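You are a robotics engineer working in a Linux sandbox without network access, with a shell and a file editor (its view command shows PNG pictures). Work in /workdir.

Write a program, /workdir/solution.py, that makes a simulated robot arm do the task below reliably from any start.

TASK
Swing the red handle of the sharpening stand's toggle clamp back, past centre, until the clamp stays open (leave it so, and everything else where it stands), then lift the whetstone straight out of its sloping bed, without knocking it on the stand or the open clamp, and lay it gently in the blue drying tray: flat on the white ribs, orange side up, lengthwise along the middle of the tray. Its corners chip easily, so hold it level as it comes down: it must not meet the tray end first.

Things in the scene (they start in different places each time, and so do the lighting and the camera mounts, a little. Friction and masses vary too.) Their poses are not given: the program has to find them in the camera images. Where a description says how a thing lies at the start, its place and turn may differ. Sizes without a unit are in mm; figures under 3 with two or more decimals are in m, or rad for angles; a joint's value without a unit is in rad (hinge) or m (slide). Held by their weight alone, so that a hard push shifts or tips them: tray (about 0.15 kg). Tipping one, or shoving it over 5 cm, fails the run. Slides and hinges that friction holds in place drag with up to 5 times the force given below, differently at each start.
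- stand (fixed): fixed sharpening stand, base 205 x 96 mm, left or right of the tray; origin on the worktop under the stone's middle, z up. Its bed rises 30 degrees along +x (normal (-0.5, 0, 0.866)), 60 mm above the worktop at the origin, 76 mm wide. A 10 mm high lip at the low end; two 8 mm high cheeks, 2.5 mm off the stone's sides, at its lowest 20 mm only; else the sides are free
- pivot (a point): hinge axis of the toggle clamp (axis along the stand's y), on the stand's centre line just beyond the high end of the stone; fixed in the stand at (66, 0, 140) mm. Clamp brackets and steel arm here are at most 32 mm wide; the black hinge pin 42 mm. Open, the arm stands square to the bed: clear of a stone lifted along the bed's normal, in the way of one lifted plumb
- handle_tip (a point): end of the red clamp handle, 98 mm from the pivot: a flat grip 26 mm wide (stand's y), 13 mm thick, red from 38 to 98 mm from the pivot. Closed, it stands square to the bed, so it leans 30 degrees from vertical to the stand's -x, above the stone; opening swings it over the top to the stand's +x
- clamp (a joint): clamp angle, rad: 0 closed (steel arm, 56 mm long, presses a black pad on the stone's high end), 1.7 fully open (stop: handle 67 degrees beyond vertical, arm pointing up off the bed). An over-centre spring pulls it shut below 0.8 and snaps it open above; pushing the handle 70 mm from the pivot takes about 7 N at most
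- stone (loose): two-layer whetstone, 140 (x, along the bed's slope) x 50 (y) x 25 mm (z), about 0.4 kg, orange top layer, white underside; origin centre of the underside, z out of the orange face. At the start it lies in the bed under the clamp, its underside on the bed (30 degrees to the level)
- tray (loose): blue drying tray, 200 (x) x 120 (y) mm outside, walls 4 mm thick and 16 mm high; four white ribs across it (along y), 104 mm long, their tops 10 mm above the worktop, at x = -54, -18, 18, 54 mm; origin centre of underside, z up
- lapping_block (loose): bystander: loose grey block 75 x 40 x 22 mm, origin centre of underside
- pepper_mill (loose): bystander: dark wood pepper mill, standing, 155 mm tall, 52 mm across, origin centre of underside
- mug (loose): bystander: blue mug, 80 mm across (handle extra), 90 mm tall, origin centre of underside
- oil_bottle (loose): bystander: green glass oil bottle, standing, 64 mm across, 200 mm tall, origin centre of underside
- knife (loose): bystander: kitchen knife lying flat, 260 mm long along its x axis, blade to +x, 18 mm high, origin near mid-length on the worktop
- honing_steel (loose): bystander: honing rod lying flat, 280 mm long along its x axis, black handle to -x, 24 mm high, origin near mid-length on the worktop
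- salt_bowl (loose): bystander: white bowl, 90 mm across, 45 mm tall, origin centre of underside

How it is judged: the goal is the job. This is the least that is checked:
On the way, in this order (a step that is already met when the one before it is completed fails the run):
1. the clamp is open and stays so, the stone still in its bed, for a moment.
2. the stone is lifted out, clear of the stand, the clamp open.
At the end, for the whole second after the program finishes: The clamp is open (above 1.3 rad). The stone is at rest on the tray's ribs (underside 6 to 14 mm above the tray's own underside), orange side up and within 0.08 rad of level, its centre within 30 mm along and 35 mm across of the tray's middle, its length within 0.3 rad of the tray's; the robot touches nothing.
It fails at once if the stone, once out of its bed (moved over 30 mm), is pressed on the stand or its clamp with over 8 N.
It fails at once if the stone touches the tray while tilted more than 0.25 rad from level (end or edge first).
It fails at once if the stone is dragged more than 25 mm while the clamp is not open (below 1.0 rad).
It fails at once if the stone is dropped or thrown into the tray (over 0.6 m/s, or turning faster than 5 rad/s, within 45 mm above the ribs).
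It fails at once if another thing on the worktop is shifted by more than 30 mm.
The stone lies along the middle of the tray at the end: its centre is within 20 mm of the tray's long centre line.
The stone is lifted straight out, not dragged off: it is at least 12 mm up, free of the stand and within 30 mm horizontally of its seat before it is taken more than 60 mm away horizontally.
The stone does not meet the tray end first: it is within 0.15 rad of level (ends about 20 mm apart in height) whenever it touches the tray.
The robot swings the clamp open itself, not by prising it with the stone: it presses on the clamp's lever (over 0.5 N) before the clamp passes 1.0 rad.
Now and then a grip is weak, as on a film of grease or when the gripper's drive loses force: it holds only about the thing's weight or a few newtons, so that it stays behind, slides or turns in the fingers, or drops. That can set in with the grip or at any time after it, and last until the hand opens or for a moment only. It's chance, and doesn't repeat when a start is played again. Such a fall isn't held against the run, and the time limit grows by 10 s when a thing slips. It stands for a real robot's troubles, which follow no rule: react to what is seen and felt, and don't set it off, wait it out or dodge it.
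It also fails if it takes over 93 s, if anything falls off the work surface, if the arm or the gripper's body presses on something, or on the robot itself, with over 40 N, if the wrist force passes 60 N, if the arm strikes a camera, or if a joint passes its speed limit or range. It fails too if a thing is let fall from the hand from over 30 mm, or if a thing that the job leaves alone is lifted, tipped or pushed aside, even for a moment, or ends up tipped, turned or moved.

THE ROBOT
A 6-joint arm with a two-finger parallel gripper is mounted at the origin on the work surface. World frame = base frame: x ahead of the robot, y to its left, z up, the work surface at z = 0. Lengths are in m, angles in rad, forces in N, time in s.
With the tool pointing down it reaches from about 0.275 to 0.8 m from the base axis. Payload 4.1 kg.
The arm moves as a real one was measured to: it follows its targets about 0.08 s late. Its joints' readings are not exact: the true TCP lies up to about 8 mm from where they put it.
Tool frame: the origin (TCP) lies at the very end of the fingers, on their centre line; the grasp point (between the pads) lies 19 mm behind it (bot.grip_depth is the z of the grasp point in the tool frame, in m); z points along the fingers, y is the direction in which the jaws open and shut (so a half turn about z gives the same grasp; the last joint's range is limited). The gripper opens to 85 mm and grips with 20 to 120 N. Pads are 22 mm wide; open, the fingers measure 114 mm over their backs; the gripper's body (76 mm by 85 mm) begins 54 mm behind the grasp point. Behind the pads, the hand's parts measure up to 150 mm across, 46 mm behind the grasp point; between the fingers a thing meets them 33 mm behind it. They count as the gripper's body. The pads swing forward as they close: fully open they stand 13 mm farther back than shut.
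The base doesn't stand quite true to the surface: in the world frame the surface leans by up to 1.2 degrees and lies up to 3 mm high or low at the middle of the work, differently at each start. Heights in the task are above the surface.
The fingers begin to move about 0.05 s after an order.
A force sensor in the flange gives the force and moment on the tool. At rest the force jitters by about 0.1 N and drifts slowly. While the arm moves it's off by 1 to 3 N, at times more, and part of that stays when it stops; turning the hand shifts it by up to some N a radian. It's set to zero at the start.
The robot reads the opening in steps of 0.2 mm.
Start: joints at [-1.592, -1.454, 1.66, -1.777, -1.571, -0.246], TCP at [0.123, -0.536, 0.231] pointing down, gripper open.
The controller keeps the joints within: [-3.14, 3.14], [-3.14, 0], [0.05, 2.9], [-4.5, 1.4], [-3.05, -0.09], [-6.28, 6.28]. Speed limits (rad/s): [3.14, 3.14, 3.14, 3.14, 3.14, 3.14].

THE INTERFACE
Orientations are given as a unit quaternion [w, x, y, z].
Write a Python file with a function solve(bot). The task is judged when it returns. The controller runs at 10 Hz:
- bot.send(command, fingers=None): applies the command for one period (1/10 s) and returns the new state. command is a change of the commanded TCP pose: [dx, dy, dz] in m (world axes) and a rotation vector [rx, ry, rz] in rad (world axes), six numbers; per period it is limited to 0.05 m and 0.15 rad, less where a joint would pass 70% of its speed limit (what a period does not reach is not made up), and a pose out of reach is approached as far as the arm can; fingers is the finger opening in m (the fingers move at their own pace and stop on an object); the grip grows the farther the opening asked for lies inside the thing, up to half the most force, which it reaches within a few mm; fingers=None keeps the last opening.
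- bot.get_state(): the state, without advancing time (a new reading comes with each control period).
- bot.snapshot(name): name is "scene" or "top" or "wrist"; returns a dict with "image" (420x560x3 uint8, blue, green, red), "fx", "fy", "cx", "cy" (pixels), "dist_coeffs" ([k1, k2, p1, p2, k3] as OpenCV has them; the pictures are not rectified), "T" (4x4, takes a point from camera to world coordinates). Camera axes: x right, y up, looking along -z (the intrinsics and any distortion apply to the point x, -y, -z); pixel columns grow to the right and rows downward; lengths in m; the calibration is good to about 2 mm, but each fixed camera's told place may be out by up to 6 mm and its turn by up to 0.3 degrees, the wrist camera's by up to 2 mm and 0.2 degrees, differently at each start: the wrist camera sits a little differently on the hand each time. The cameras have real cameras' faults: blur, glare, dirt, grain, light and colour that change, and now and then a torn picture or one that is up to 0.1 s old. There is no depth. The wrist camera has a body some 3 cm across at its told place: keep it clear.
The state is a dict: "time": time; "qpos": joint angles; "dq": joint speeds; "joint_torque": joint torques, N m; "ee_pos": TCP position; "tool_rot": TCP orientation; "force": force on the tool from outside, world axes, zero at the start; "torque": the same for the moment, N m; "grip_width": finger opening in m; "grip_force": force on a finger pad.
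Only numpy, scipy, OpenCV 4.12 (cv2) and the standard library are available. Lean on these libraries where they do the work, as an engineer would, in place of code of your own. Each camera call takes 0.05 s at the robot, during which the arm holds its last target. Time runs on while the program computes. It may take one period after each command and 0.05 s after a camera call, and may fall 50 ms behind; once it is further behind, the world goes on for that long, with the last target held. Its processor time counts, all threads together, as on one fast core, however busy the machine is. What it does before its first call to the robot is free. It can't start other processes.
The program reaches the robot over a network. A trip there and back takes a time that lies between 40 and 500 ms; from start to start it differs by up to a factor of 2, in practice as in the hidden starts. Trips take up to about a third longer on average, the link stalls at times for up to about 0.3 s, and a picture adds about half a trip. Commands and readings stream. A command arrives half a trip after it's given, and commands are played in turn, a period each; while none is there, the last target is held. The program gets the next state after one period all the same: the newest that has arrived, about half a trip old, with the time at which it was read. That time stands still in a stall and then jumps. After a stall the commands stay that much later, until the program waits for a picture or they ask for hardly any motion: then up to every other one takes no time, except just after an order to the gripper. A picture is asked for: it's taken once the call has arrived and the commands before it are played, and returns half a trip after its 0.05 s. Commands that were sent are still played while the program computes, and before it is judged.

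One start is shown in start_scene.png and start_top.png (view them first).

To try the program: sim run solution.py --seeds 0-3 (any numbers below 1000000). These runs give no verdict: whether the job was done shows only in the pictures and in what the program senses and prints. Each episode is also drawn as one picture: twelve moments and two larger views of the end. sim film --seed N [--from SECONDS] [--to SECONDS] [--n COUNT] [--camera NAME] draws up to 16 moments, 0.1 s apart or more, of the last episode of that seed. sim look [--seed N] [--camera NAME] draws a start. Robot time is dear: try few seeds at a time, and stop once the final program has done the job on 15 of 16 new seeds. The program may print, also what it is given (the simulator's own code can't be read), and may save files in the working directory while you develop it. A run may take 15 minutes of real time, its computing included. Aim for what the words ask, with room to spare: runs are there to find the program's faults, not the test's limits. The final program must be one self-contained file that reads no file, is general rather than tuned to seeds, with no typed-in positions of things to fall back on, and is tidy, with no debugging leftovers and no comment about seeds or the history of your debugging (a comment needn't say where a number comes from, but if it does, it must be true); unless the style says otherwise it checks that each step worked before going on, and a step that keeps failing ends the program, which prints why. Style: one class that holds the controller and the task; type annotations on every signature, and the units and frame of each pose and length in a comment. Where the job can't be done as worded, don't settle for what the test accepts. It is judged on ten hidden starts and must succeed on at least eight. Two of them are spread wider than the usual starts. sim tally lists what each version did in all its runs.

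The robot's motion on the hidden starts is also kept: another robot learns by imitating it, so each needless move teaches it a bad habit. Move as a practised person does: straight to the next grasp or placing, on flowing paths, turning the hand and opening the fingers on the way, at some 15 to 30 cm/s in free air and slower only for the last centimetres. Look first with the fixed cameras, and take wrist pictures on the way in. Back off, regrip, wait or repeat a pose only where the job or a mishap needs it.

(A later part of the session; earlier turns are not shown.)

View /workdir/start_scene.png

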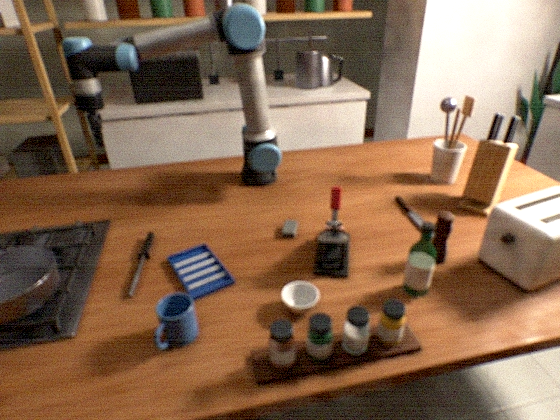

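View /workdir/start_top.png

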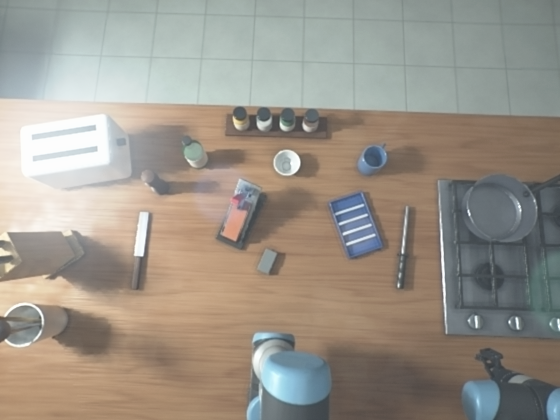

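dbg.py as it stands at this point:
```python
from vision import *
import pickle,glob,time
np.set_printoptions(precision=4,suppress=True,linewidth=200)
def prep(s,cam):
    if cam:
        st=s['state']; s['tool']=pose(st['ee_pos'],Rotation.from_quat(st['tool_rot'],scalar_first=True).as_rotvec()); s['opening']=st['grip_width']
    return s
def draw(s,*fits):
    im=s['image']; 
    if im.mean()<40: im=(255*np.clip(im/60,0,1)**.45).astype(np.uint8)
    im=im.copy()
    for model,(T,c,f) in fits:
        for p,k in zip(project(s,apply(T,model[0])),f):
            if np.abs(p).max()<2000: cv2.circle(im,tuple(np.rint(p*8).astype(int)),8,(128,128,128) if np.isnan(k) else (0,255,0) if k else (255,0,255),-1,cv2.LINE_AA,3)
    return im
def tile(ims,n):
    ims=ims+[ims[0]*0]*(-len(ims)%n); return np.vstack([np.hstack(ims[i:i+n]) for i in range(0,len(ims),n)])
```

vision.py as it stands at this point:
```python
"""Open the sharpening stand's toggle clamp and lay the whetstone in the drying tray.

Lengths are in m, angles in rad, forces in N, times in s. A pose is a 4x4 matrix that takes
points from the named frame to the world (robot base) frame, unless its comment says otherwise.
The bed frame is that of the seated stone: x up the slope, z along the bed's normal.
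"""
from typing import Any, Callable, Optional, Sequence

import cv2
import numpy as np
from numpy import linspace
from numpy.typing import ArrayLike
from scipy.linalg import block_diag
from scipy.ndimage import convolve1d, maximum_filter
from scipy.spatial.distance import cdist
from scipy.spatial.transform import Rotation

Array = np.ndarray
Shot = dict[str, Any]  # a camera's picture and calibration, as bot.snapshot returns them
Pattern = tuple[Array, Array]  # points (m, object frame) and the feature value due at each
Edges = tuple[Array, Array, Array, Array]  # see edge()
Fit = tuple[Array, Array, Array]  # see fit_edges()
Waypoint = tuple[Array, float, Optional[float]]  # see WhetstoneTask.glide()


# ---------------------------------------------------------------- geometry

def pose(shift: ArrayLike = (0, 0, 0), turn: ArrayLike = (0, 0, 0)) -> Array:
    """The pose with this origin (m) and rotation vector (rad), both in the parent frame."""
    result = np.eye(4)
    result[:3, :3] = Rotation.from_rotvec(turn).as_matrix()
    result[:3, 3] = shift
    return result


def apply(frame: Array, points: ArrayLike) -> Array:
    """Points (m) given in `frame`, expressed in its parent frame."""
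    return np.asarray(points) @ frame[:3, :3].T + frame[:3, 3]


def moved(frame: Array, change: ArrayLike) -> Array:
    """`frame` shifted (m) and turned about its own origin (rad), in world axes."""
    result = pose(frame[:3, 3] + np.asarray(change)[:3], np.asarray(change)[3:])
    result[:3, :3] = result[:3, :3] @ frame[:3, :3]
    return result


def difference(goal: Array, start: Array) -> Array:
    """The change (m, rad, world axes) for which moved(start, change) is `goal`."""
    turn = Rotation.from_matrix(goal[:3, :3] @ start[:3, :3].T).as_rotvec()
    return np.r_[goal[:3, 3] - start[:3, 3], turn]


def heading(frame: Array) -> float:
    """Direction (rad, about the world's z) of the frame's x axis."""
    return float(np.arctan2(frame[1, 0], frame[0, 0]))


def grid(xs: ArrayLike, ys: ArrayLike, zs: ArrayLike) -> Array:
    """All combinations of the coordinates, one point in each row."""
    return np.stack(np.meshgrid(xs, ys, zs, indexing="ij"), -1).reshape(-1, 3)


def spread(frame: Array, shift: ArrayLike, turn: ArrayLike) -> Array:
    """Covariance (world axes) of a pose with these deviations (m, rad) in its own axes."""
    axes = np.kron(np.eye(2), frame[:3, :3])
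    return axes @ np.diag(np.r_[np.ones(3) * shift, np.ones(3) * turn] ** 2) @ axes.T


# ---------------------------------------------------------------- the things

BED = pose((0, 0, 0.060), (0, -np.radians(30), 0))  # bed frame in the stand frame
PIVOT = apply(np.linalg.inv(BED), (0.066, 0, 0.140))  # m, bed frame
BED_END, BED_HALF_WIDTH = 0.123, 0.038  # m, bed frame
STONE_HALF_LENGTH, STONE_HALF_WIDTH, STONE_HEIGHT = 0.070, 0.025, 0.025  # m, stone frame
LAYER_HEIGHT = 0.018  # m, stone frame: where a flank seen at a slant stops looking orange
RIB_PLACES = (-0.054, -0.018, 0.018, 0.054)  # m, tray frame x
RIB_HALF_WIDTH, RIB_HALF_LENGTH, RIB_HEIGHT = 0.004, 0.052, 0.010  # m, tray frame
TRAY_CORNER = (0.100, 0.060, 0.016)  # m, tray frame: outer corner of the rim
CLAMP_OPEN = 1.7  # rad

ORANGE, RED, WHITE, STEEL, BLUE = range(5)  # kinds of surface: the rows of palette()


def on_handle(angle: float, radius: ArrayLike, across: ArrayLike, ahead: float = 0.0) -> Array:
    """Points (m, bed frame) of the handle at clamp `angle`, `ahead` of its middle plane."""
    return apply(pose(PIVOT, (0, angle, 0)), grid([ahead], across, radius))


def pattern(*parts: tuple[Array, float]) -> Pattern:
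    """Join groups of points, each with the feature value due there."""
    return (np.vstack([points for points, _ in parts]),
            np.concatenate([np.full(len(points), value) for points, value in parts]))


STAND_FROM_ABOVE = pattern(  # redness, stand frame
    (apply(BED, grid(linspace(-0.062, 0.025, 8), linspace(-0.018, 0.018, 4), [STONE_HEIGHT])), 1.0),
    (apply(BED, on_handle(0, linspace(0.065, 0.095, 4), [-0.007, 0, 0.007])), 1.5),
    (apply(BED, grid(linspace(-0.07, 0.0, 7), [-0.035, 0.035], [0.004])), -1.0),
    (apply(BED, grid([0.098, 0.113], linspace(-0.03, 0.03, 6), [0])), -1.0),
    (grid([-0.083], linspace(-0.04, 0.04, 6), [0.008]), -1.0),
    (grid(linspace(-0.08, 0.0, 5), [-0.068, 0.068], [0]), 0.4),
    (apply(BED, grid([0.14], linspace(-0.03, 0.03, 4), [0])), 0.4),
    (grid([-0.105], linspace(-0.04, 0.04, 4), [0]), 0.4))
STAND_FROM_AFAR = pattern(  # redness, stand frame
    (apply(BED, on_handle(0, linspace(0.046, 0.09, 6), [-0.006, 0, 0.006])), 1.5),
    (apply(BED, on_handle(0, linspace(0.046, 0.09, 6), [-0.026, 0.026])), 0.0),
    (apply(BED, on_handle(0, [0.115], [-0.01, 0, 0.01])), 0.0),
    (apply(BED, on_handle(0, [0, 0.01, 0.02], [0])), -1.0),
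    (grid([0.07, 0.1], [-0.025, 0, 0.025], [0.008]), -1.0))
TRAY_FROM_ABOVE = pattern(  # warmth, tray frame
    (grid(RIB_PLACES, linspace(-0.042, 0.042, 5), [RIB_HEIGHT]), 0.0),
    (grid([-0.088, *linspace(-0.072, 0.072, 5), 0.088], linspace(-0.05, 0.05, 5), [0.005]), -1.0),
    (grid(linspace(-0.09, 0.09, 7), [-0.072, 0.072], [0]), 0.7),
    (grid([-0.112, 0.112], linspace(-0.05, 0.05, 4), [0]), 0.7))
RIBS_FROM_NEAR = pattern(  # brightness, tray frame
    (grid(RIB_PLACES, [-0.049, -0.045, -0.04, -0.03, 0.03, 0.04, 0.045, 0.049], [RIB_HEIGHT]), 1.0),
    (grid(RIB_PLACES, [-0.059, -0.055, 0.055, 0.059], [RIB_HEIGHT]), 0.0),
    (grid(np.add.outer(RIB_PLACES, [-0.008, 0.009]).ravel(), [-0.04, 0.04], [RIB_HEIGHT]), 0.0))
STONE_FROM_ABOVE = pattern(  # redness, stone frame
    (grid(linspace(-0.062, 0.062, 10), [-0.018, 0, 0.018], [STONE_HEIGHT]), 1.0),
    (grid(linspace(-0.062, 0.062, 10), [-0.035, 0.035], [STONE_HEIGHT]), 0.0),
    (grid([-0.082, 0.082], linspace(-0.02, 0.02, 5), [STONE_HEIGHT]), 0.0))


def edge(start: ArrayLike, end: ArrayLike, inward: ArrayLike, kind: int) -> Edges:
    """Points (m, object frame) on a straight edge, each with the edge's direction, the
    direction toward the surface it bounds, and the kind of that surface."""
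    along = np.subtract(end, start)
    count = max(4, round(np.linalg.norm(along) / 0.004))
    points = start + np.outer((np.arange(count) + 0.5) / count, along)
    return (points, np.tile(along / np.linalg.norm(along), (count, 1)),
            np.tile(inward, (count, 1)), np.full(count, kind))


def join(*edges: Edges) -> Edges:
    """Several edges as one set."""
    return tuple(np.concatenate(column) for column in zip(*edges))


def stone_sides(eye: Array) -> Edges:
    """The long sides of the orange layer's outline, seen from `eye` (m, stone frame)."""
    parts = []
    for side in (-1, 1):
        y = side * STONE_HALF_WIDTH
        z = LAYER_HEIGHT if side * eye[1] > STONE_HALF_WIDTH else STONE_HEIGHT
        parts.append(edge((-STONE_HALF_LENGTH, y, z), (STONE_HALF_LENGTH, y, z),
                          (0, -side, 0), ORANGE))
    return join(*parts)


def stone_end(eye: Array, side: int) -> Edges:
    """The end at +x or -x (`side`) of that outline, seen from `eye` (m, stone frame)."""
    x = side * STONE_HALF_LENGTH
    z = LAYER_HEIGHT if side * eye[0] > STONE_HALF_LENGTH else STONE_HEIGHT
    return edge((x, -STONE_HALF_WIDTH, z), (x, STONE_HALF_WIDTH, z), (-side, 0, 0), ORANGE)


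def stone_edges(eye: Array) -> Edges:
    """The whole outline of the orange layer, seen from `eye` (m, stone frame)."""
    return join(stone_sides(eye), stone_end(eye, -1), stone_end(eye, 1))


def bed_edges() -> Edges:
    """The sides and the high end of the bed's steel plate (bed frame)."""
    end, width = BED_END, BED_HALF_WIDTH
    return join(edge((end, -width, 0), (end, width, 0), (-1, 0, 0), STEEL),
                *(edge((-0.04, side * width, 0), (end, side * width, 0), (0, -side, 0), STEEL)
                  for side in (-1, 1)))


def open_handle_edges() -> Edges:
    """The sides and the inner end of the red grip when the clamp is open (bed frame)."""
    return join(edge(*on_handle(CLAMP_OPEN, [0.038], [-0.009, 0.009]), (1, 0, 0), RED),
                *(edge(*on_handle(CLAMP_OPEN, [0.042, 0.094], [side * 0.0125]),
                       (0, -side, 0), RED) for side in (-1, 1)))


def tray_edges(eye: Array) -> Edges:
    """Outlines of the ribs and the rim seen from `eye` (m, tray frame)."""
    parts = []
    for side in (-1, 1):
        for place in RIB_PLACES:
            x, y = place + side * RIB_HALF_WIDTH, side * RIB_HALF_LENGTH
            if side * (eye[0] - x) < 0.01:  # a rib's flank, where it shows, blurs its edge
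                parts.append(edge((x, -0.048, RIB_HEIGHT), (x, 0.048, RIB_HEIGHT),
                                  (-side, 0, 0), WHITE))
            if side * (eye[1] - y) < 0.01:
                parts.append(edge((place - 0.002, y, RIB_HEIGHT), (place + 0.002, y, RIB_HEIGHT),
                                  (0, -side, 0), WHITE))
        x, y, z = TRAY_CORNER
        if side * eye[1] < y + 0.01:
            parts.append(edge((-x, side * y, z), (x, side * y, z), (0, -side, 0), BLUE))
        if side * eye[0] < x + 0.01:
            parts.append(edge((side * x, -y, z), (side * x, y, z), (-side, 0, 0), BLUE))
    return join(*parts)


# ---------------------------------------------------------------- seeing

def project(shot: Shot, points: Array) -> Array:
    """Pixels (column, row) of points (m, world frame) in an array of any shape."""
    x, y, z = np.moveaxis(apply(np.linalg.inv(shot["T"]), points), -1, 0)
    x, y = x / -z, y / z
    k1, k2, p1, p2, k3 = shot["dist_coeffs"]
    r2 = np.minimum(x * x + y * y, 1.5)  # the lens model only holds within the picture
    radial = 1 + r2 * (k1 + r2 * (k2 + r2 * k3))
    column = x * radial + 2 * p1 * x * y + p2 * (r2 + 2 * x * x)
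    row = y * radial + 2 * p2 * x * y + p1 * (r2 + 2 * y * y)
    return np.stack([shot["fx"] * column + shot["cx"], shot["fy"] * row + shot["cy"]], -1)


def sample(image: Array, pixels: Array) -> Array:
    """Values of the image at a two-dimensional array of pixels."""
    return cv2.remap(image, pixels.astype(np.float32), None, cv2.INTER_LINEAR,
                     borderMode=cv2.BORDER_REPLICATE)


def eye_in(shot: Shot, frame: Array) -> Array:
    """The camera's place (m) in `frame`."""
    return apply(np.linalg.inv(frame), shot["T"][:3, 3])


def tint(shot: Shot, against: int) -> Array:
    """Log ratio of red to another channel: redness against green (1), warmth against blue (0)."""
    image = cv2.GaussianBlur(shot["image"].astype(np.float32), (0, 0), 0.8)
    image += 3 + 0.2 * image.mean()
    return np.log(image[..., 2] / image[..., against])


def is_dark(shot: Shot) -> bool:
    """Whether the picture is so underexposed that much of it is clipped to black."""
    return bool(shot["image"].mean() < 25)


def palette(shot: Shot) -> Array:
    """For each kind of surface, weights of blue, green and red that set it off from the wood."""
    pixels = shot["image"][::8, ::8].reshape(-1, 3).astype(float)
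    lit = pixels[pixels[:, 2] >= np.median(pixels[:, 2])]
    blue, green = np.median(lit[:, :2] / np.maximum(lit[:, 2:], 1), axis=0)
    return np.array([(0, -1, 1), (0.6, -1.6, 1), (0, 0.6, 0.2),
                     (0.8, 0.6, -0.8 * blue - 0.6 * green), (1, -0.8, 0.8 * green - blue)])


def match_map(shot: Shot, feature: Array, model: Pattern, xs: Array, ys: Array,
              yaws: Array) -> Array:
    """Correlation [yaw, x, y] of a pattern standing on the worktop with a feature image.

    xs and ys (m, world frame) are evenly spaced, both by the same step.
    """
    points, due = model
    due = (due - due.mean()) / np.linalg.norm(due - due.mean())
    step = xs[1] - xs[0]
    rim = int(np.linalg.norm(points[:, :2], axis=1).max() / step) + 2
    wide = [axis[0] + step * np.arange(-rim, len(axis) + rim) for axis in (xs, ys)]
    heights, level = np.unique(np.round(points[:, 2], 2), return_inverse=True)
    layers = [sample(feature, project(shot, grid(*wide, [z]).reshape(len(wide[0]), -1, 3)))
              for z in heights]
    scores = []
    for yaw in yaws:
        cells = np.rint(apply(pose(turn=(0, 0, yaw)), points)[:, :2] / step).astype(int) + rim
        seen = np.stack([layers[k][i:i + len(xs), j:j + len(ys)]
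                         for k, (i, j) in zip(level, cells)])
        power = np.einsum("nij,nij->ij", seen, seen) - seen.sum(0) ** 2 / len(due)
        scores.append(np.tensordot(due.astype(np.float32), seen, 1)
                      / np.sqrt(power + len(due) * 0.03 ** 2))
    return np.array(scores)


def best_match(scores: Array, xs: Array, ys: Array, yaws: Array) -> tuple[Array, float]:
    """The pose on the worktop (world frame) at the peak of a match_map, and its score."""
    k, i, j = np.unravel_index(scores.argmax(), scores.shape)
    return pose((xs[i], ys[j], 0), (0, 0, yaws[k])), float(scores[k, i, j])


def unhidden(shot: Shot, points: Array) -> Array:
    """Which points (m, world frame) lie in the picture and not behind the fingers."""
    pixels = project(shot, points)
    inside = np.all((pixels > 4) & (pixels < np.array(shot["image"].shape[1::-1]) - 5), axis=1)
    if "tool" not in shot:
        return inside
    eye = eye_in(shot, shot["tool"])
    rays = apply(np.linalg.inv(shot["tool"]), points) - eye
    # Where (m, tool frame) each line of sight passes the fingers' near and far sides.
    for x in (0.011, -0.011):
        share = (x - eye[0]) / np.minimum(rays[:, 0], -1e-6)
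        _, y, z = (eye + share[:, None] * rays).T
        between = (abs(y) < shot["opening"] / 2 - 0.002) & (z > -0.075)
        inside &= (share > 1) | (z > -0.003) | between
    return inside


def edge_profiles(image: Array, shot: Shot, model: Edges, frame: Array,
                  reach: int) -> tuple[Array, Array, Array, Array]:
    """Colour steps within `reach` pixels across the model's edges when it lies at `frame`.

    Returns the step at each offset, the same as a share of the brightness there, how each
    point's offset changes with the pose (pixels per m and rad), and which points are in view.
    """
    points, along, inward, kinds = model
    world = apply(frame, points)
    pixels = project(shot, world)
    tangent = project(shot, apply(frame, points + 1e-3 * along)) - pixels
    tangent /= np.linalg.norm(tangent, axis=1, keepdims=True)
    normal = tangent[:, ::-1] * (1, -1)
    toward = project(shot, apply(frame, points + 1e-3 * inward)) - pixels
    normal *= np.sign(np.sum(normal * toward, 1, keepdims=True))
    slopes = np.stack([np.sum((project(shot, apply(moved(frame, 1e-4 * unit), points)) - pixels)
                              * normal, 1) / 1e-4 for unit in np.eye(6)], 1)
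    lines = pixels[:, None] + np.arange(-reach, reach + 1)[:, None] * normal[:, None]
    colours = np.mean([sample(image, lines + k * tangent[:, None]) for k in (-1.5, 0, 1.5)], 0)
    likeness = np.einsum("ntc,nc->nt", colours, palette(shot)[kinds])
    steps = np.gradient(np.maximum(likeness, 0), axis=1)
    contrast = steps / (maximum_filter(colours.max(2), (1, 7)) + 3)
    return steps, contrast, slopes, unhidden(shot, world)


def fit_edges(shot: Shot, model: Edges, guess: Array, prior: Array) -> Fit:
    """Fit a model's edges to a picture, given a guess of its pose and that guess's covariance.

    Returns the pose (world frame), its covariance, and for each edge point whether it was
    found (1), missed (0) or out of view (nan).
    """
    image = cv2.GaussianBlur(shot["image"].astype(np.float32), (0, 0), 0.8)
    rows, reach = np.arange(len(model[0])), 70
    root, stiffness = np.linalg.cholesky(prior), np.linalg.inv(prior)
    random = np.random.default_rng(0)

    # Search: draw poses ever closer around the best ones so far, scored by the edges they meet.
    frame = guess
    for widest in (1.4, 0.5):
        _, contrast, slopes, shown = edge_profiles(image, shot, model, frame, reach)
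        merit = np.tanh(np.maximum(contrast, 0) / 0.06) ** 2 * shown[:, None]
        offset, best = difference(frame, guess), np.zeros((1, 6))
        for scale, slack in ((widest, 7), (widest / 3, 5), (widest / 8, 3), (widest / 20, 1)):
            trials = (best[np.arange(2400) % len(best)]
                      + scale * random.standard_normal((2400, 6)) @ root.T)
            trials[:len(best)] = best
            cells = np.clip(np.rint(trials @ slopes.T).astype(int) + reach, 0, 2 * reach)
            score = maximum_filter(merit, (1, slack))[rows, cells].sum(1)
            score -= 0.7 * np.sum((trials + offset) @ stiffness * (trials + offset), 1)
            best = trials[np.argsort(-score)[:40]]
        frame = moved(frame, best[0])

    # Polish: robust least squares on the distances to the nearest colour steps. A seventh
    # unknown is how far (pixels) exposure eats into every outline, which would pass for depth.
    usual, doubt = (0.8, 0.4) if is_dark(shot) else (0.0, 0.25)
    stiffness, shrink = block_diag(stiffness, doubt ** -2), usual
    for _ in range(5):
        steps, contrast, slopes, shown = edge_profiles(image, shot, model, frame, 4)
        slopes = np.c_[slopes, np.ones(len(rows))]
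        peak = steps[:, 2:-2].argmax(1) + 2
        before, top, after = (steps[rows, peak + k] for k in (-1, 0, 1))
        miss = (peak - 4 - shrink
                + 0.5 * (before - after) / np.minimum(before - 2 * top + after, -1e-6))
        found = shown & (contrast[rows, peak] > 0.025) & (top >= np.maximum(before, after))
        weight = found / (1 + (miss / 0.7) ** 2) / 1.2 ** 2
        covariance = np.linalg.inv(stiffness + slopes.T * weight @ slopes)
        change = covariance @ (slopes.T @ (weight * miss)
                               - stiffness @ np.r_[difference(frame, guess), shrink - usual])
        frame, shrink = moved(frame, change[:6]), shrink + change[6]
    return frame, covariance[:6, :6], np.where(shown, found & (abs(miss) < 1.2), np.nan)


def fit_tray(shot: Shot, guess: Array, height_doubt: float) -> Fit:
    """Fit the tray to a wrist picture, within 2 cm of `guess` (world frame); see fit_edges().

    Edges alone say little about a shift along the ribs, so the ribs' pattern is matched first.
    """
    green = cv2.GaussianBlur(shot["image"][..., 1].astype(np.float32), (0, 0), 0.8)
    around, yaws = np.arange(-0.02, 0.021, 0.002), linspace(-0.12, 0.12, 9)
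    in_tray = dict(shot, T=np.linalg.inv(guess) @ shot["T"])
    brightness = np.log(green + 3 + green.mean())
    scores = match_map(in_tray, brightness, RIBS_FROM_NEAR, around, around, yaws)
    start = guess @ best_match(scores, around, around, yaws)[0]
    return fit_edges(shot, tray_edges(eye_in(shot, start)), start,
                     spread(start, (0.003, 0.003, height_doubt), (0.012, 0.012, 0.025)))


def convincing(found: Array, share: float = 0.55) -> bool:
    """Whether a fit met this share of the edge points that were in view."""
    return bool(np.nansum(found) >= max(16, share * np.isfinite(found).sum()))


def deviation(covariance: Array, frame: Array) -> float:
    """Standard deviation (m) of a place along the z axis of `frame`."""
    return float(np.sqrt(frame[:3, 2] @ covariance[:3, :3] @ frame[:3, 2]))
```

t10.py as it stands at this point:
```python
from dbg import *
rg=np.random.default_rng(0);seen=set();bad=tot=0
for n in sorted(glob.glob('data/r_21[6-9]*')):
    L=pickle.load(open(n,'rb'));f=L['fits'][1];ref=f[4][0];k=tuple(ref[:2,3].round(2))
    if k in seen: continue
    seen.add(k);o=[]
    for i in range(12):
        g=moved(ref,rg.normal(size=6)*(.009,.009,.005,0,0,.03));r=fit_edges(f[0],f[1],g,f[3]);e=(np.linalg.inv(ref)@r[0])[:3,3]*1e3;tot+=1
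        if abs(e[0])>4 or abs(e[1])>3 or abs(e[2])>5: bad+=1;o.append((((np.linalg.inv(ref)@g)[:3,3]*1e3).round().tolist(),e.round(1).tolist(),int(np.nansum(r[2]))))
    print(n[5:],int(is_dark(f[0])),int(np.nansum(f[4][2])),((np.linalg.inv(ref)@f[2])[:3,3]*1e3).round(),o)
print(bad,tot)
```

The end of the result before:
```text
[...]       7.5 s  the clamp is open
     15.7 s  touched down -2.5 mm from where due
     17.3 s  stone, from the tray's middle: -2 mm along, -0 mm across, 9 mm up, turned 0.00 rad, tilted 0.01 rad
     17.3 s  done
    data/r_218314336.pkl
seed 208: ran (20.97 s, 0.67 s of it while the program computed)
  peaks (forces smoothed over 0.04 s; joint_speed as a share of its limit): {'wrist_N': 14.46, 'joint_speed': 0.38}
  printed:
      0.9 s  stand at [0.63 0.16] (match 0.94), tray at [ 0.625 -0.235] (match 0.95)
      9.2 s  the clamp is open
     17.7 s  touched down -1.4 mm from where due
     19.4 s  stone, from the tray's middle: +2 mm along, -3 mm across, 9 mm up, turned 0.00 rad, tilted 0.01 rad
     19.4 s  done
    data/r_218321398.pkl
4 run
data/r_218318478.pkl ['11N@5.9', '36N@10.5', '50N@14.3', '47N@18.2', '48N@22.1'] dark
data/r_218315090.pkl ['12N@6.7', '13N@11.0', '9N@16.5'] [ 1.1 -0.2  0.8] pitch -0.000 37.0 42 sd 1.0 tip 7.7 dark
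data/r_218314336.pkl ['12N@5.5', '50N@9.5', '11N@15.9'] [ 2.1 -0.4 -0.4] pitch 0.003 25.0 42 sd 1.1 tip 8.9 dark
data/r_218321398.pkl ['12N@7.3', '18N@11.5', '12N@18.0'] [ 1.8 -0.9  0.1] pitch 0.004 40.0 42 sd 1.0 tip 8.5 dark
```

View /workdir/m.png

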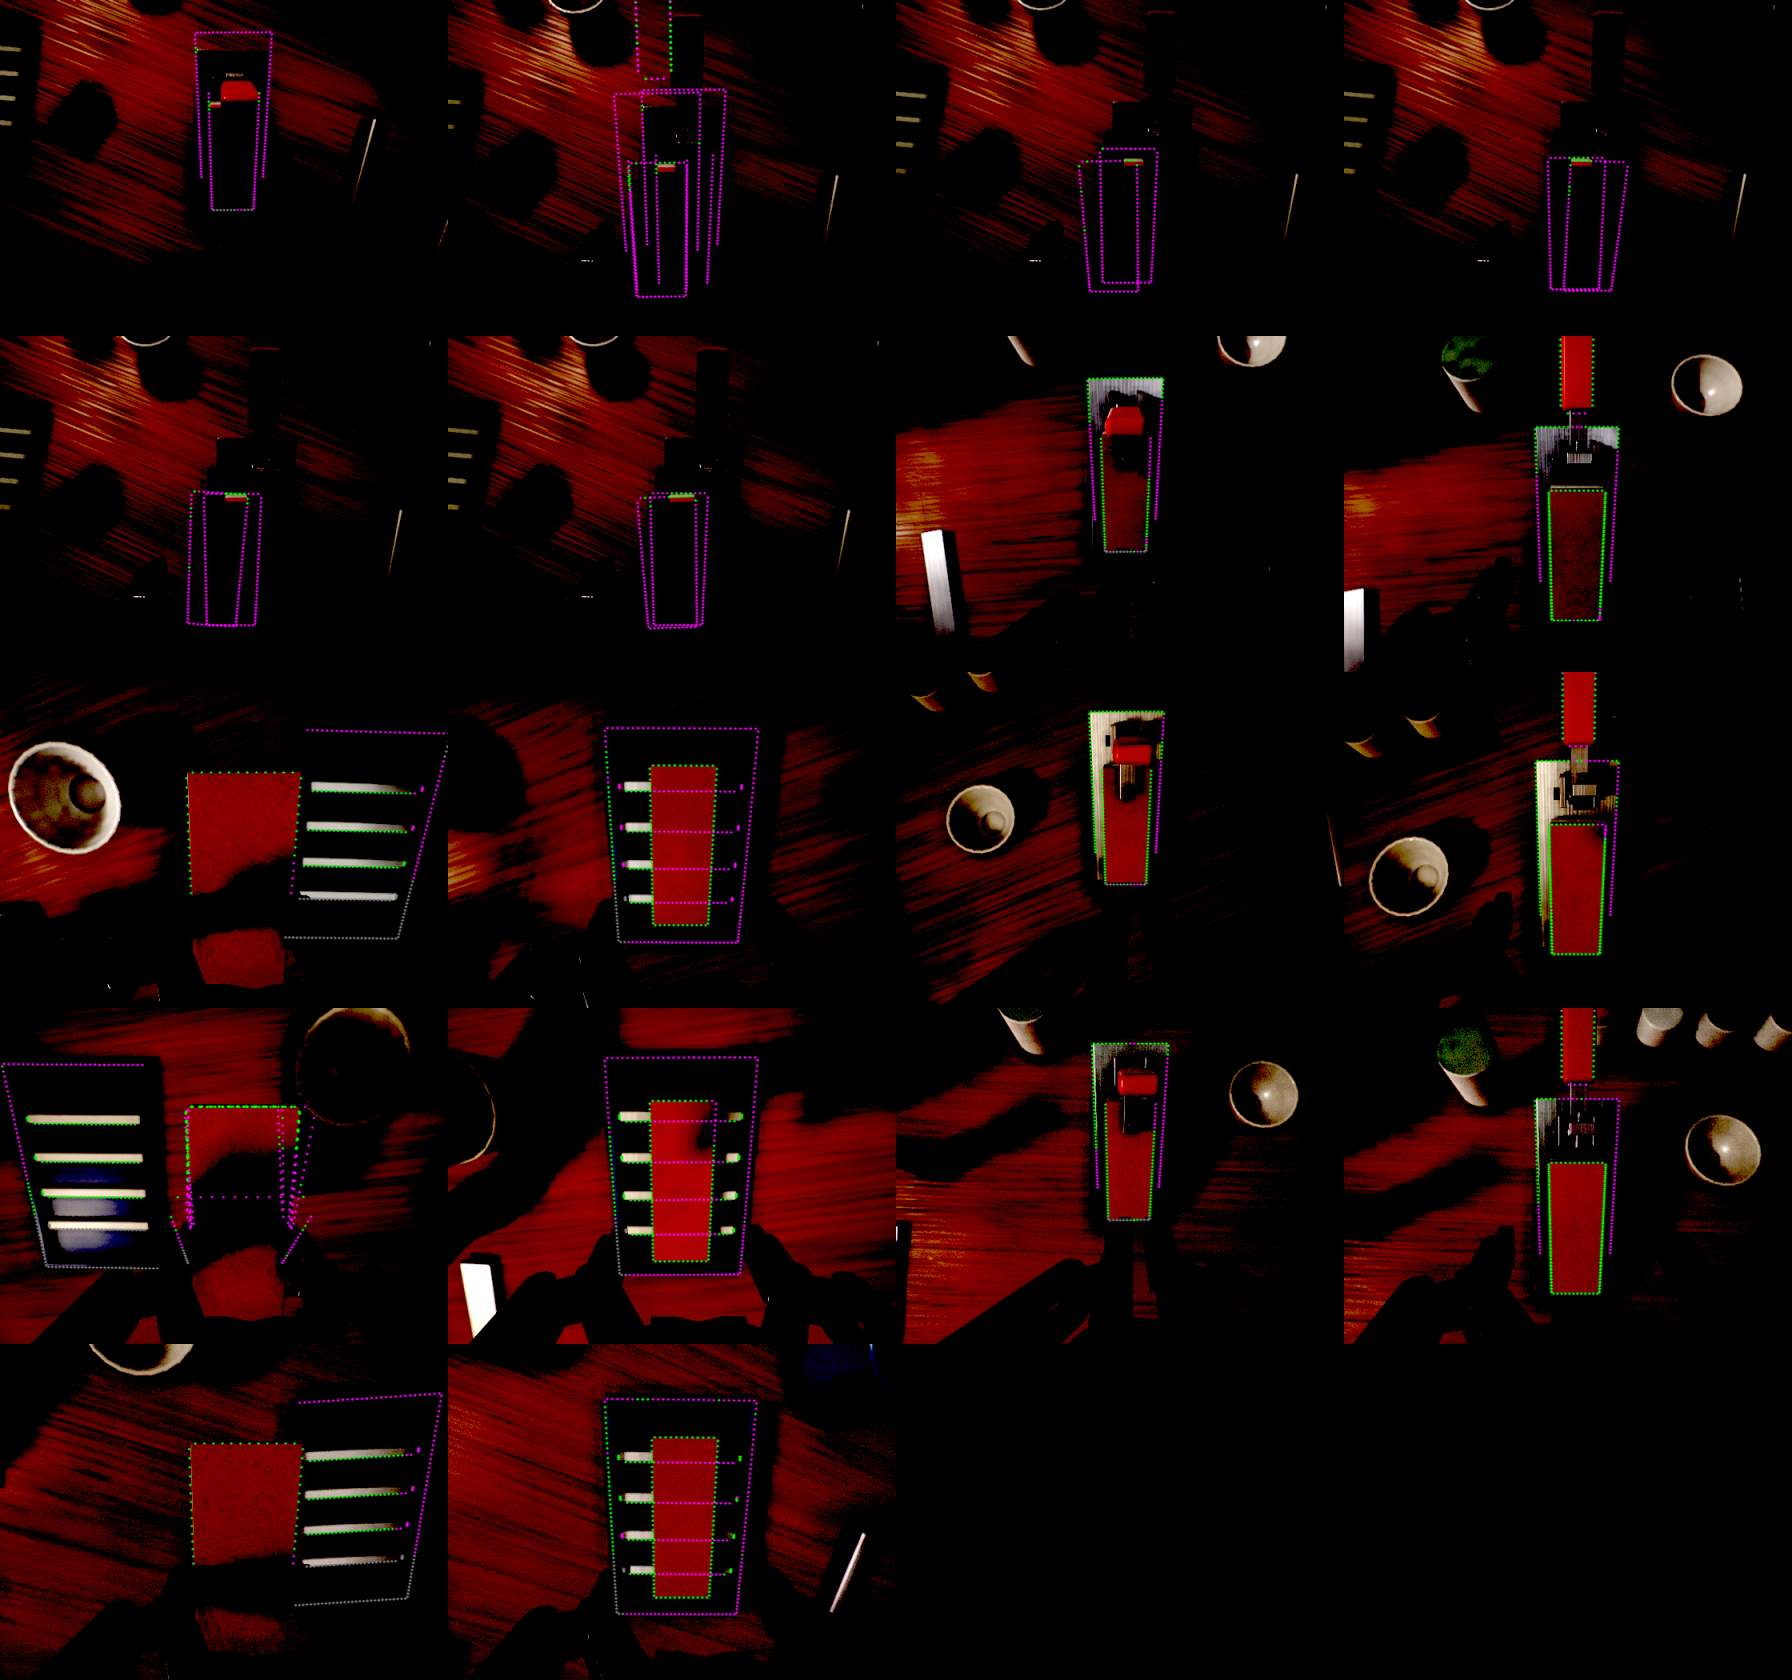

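```bash
cd /workdir; python3 - <<'E'
s=open('vision.py').read()
def rep(a,b):
    global s
    assert a in s,a
    s=s.replace(a,b)
rep('''def open_handle_edges''','''def shut_handle_edges(eye: Array) -> Edges:
    """Outline of the red grip when the clamp is shut, seen end on from `eye` (m, bed frame)."""
    parts = []
    for side in (-1, 1):
        radius = 0.042 if side * (eye[0] - PIVOT[0]) > 0.0065 else 0.095
        parts.append(edge(*on_handle(0, [radius], [-0.01, 0.01], side * 0.0065), (-side, 0, 0), RED))
        ends = (on_handle(0, [0.094], [side * 0.013], ahead)[0] for ahead in (-0.004, 0.004))
        parts.append(edge(*ends, (0, -side, 0), RED))
    return join(*parts)


def open_handle_edges''')
open('vision.py','w').write(s)
E
cat > t13.py <<'E'
from dbg import *
seen=set();ims=[]
for n in sorted(glob.glob('data/r_21[6-9]*'),reverse=True):
    L=pickle.load(open(n,'rb'));F=L['fits'];f=F[1];k=tuple(f[2][:2,3].round(2))
    if k in seen or not is_dark(f[0]): continue
    seen.add(k);R=F[4][4][0] if len(F)>4 else f[2];m=shut_handle_edges(eye_in(f[0],f[2]));r=fit_edges(f[0],m,f[2],f[3]);Ri=np.linalg.inv(R)
    print(n[5:],k,'top',((Ri@f[2])[:3,3]*1e3).round(),'handle',((Ri@r[0])[:3,3]*1e3).round(),np.nansum(r[2]),'%.1f'%(deviation(r[1],R)*1e3));ims.append(cv2.resize(draw(f[0],(m,r))[40:180,230:370],None,fx=2,fy=2))
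cv2.imwrite('m.png',tile(ims,6))
E
python3 t13.py
```

View /workdir/m.png

```text
r_218321398.pkl (np.float64(0.63), np.float64(0.16)) top [5. 4. 2.] handle [4. 0. 1.] 7.0 5.9
r_218318478.pkl (np.float64(0.46), np.float64(-0.23)) top [  2. -19.  -8.] handle [ -4. -22.  -5.] 8.0 6.1
r_218315090.pkl (np.float64(0.51), np.float64(0.15)) top [12. -0.  4.] handle [3. 6. 4.] 9.0 5.5
r_218314336.pkl (np.float64(0.62), np.float64(-0.2)) top [ 9.  0. 10.] handle [4. 3. 8.] 11.0 5.4
r_218188347.pkl (np.float64(0.56), np.float64(0.2)) top [10.  4.  0.] handle [ 3.  1. -1.] 10.0 5.4
r_218177071.pkl (np.float64(0.44), np.float64(0.26)) top [2. 8. 8.] handle [0. 6. 5.] 11.0 3.7
r_218161095.pkl (np.float64(0.49), np.float64(-0.21)) top [14. -1. -4.] handle [ 6.  1. -1.] 9.0 6.1
r_218157884.pkl (np.float64(0.53), np.float64(-0.1)) top [3. 6. 7.] handle [ 0. -0.  4.] 9.0 4.1
r_217353571.pkl (np.float64(0.54), np.float64(-0.27)) top [ 8. 10.  7.] handle [ 3.  4. 11.] 10.0 5.2
r_217317487.pkl (np.float64(0.45), np.float64(-0.27)) top [ 5.  4. 13.] handle [ 2. -1. 14.] 11.0 4.1
r_217214025.pkl (np.float64(0.48), np.float64(-0.23)) top [ 7. -1.  4.] handle [5. 1. 3.] 13.0 5.4
r_216840232.pkl (np.float64(0.48), np.float64(0.31)) top [ 8. 11.  2.] handle [ 3.  3. -0.] 14.0 4.4
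r_216451684.pkl (np.float64(0.53), np.float64(-0.21)) top [6. 6. 6.] handle [6. 2. 6.] 6.0 6.2
r_216421907.pkl (np.float64(0.6), np.float64(0.16)) top [10. 13.  4.] handle [8. 5. 5.] 9.0 6.2
r_216415467.pkl (np.float64(0.44), np.float64(-0.35)) top [ 8. -6.  1.] handle [ 2.  3. -5.] 17.0 3.9
```

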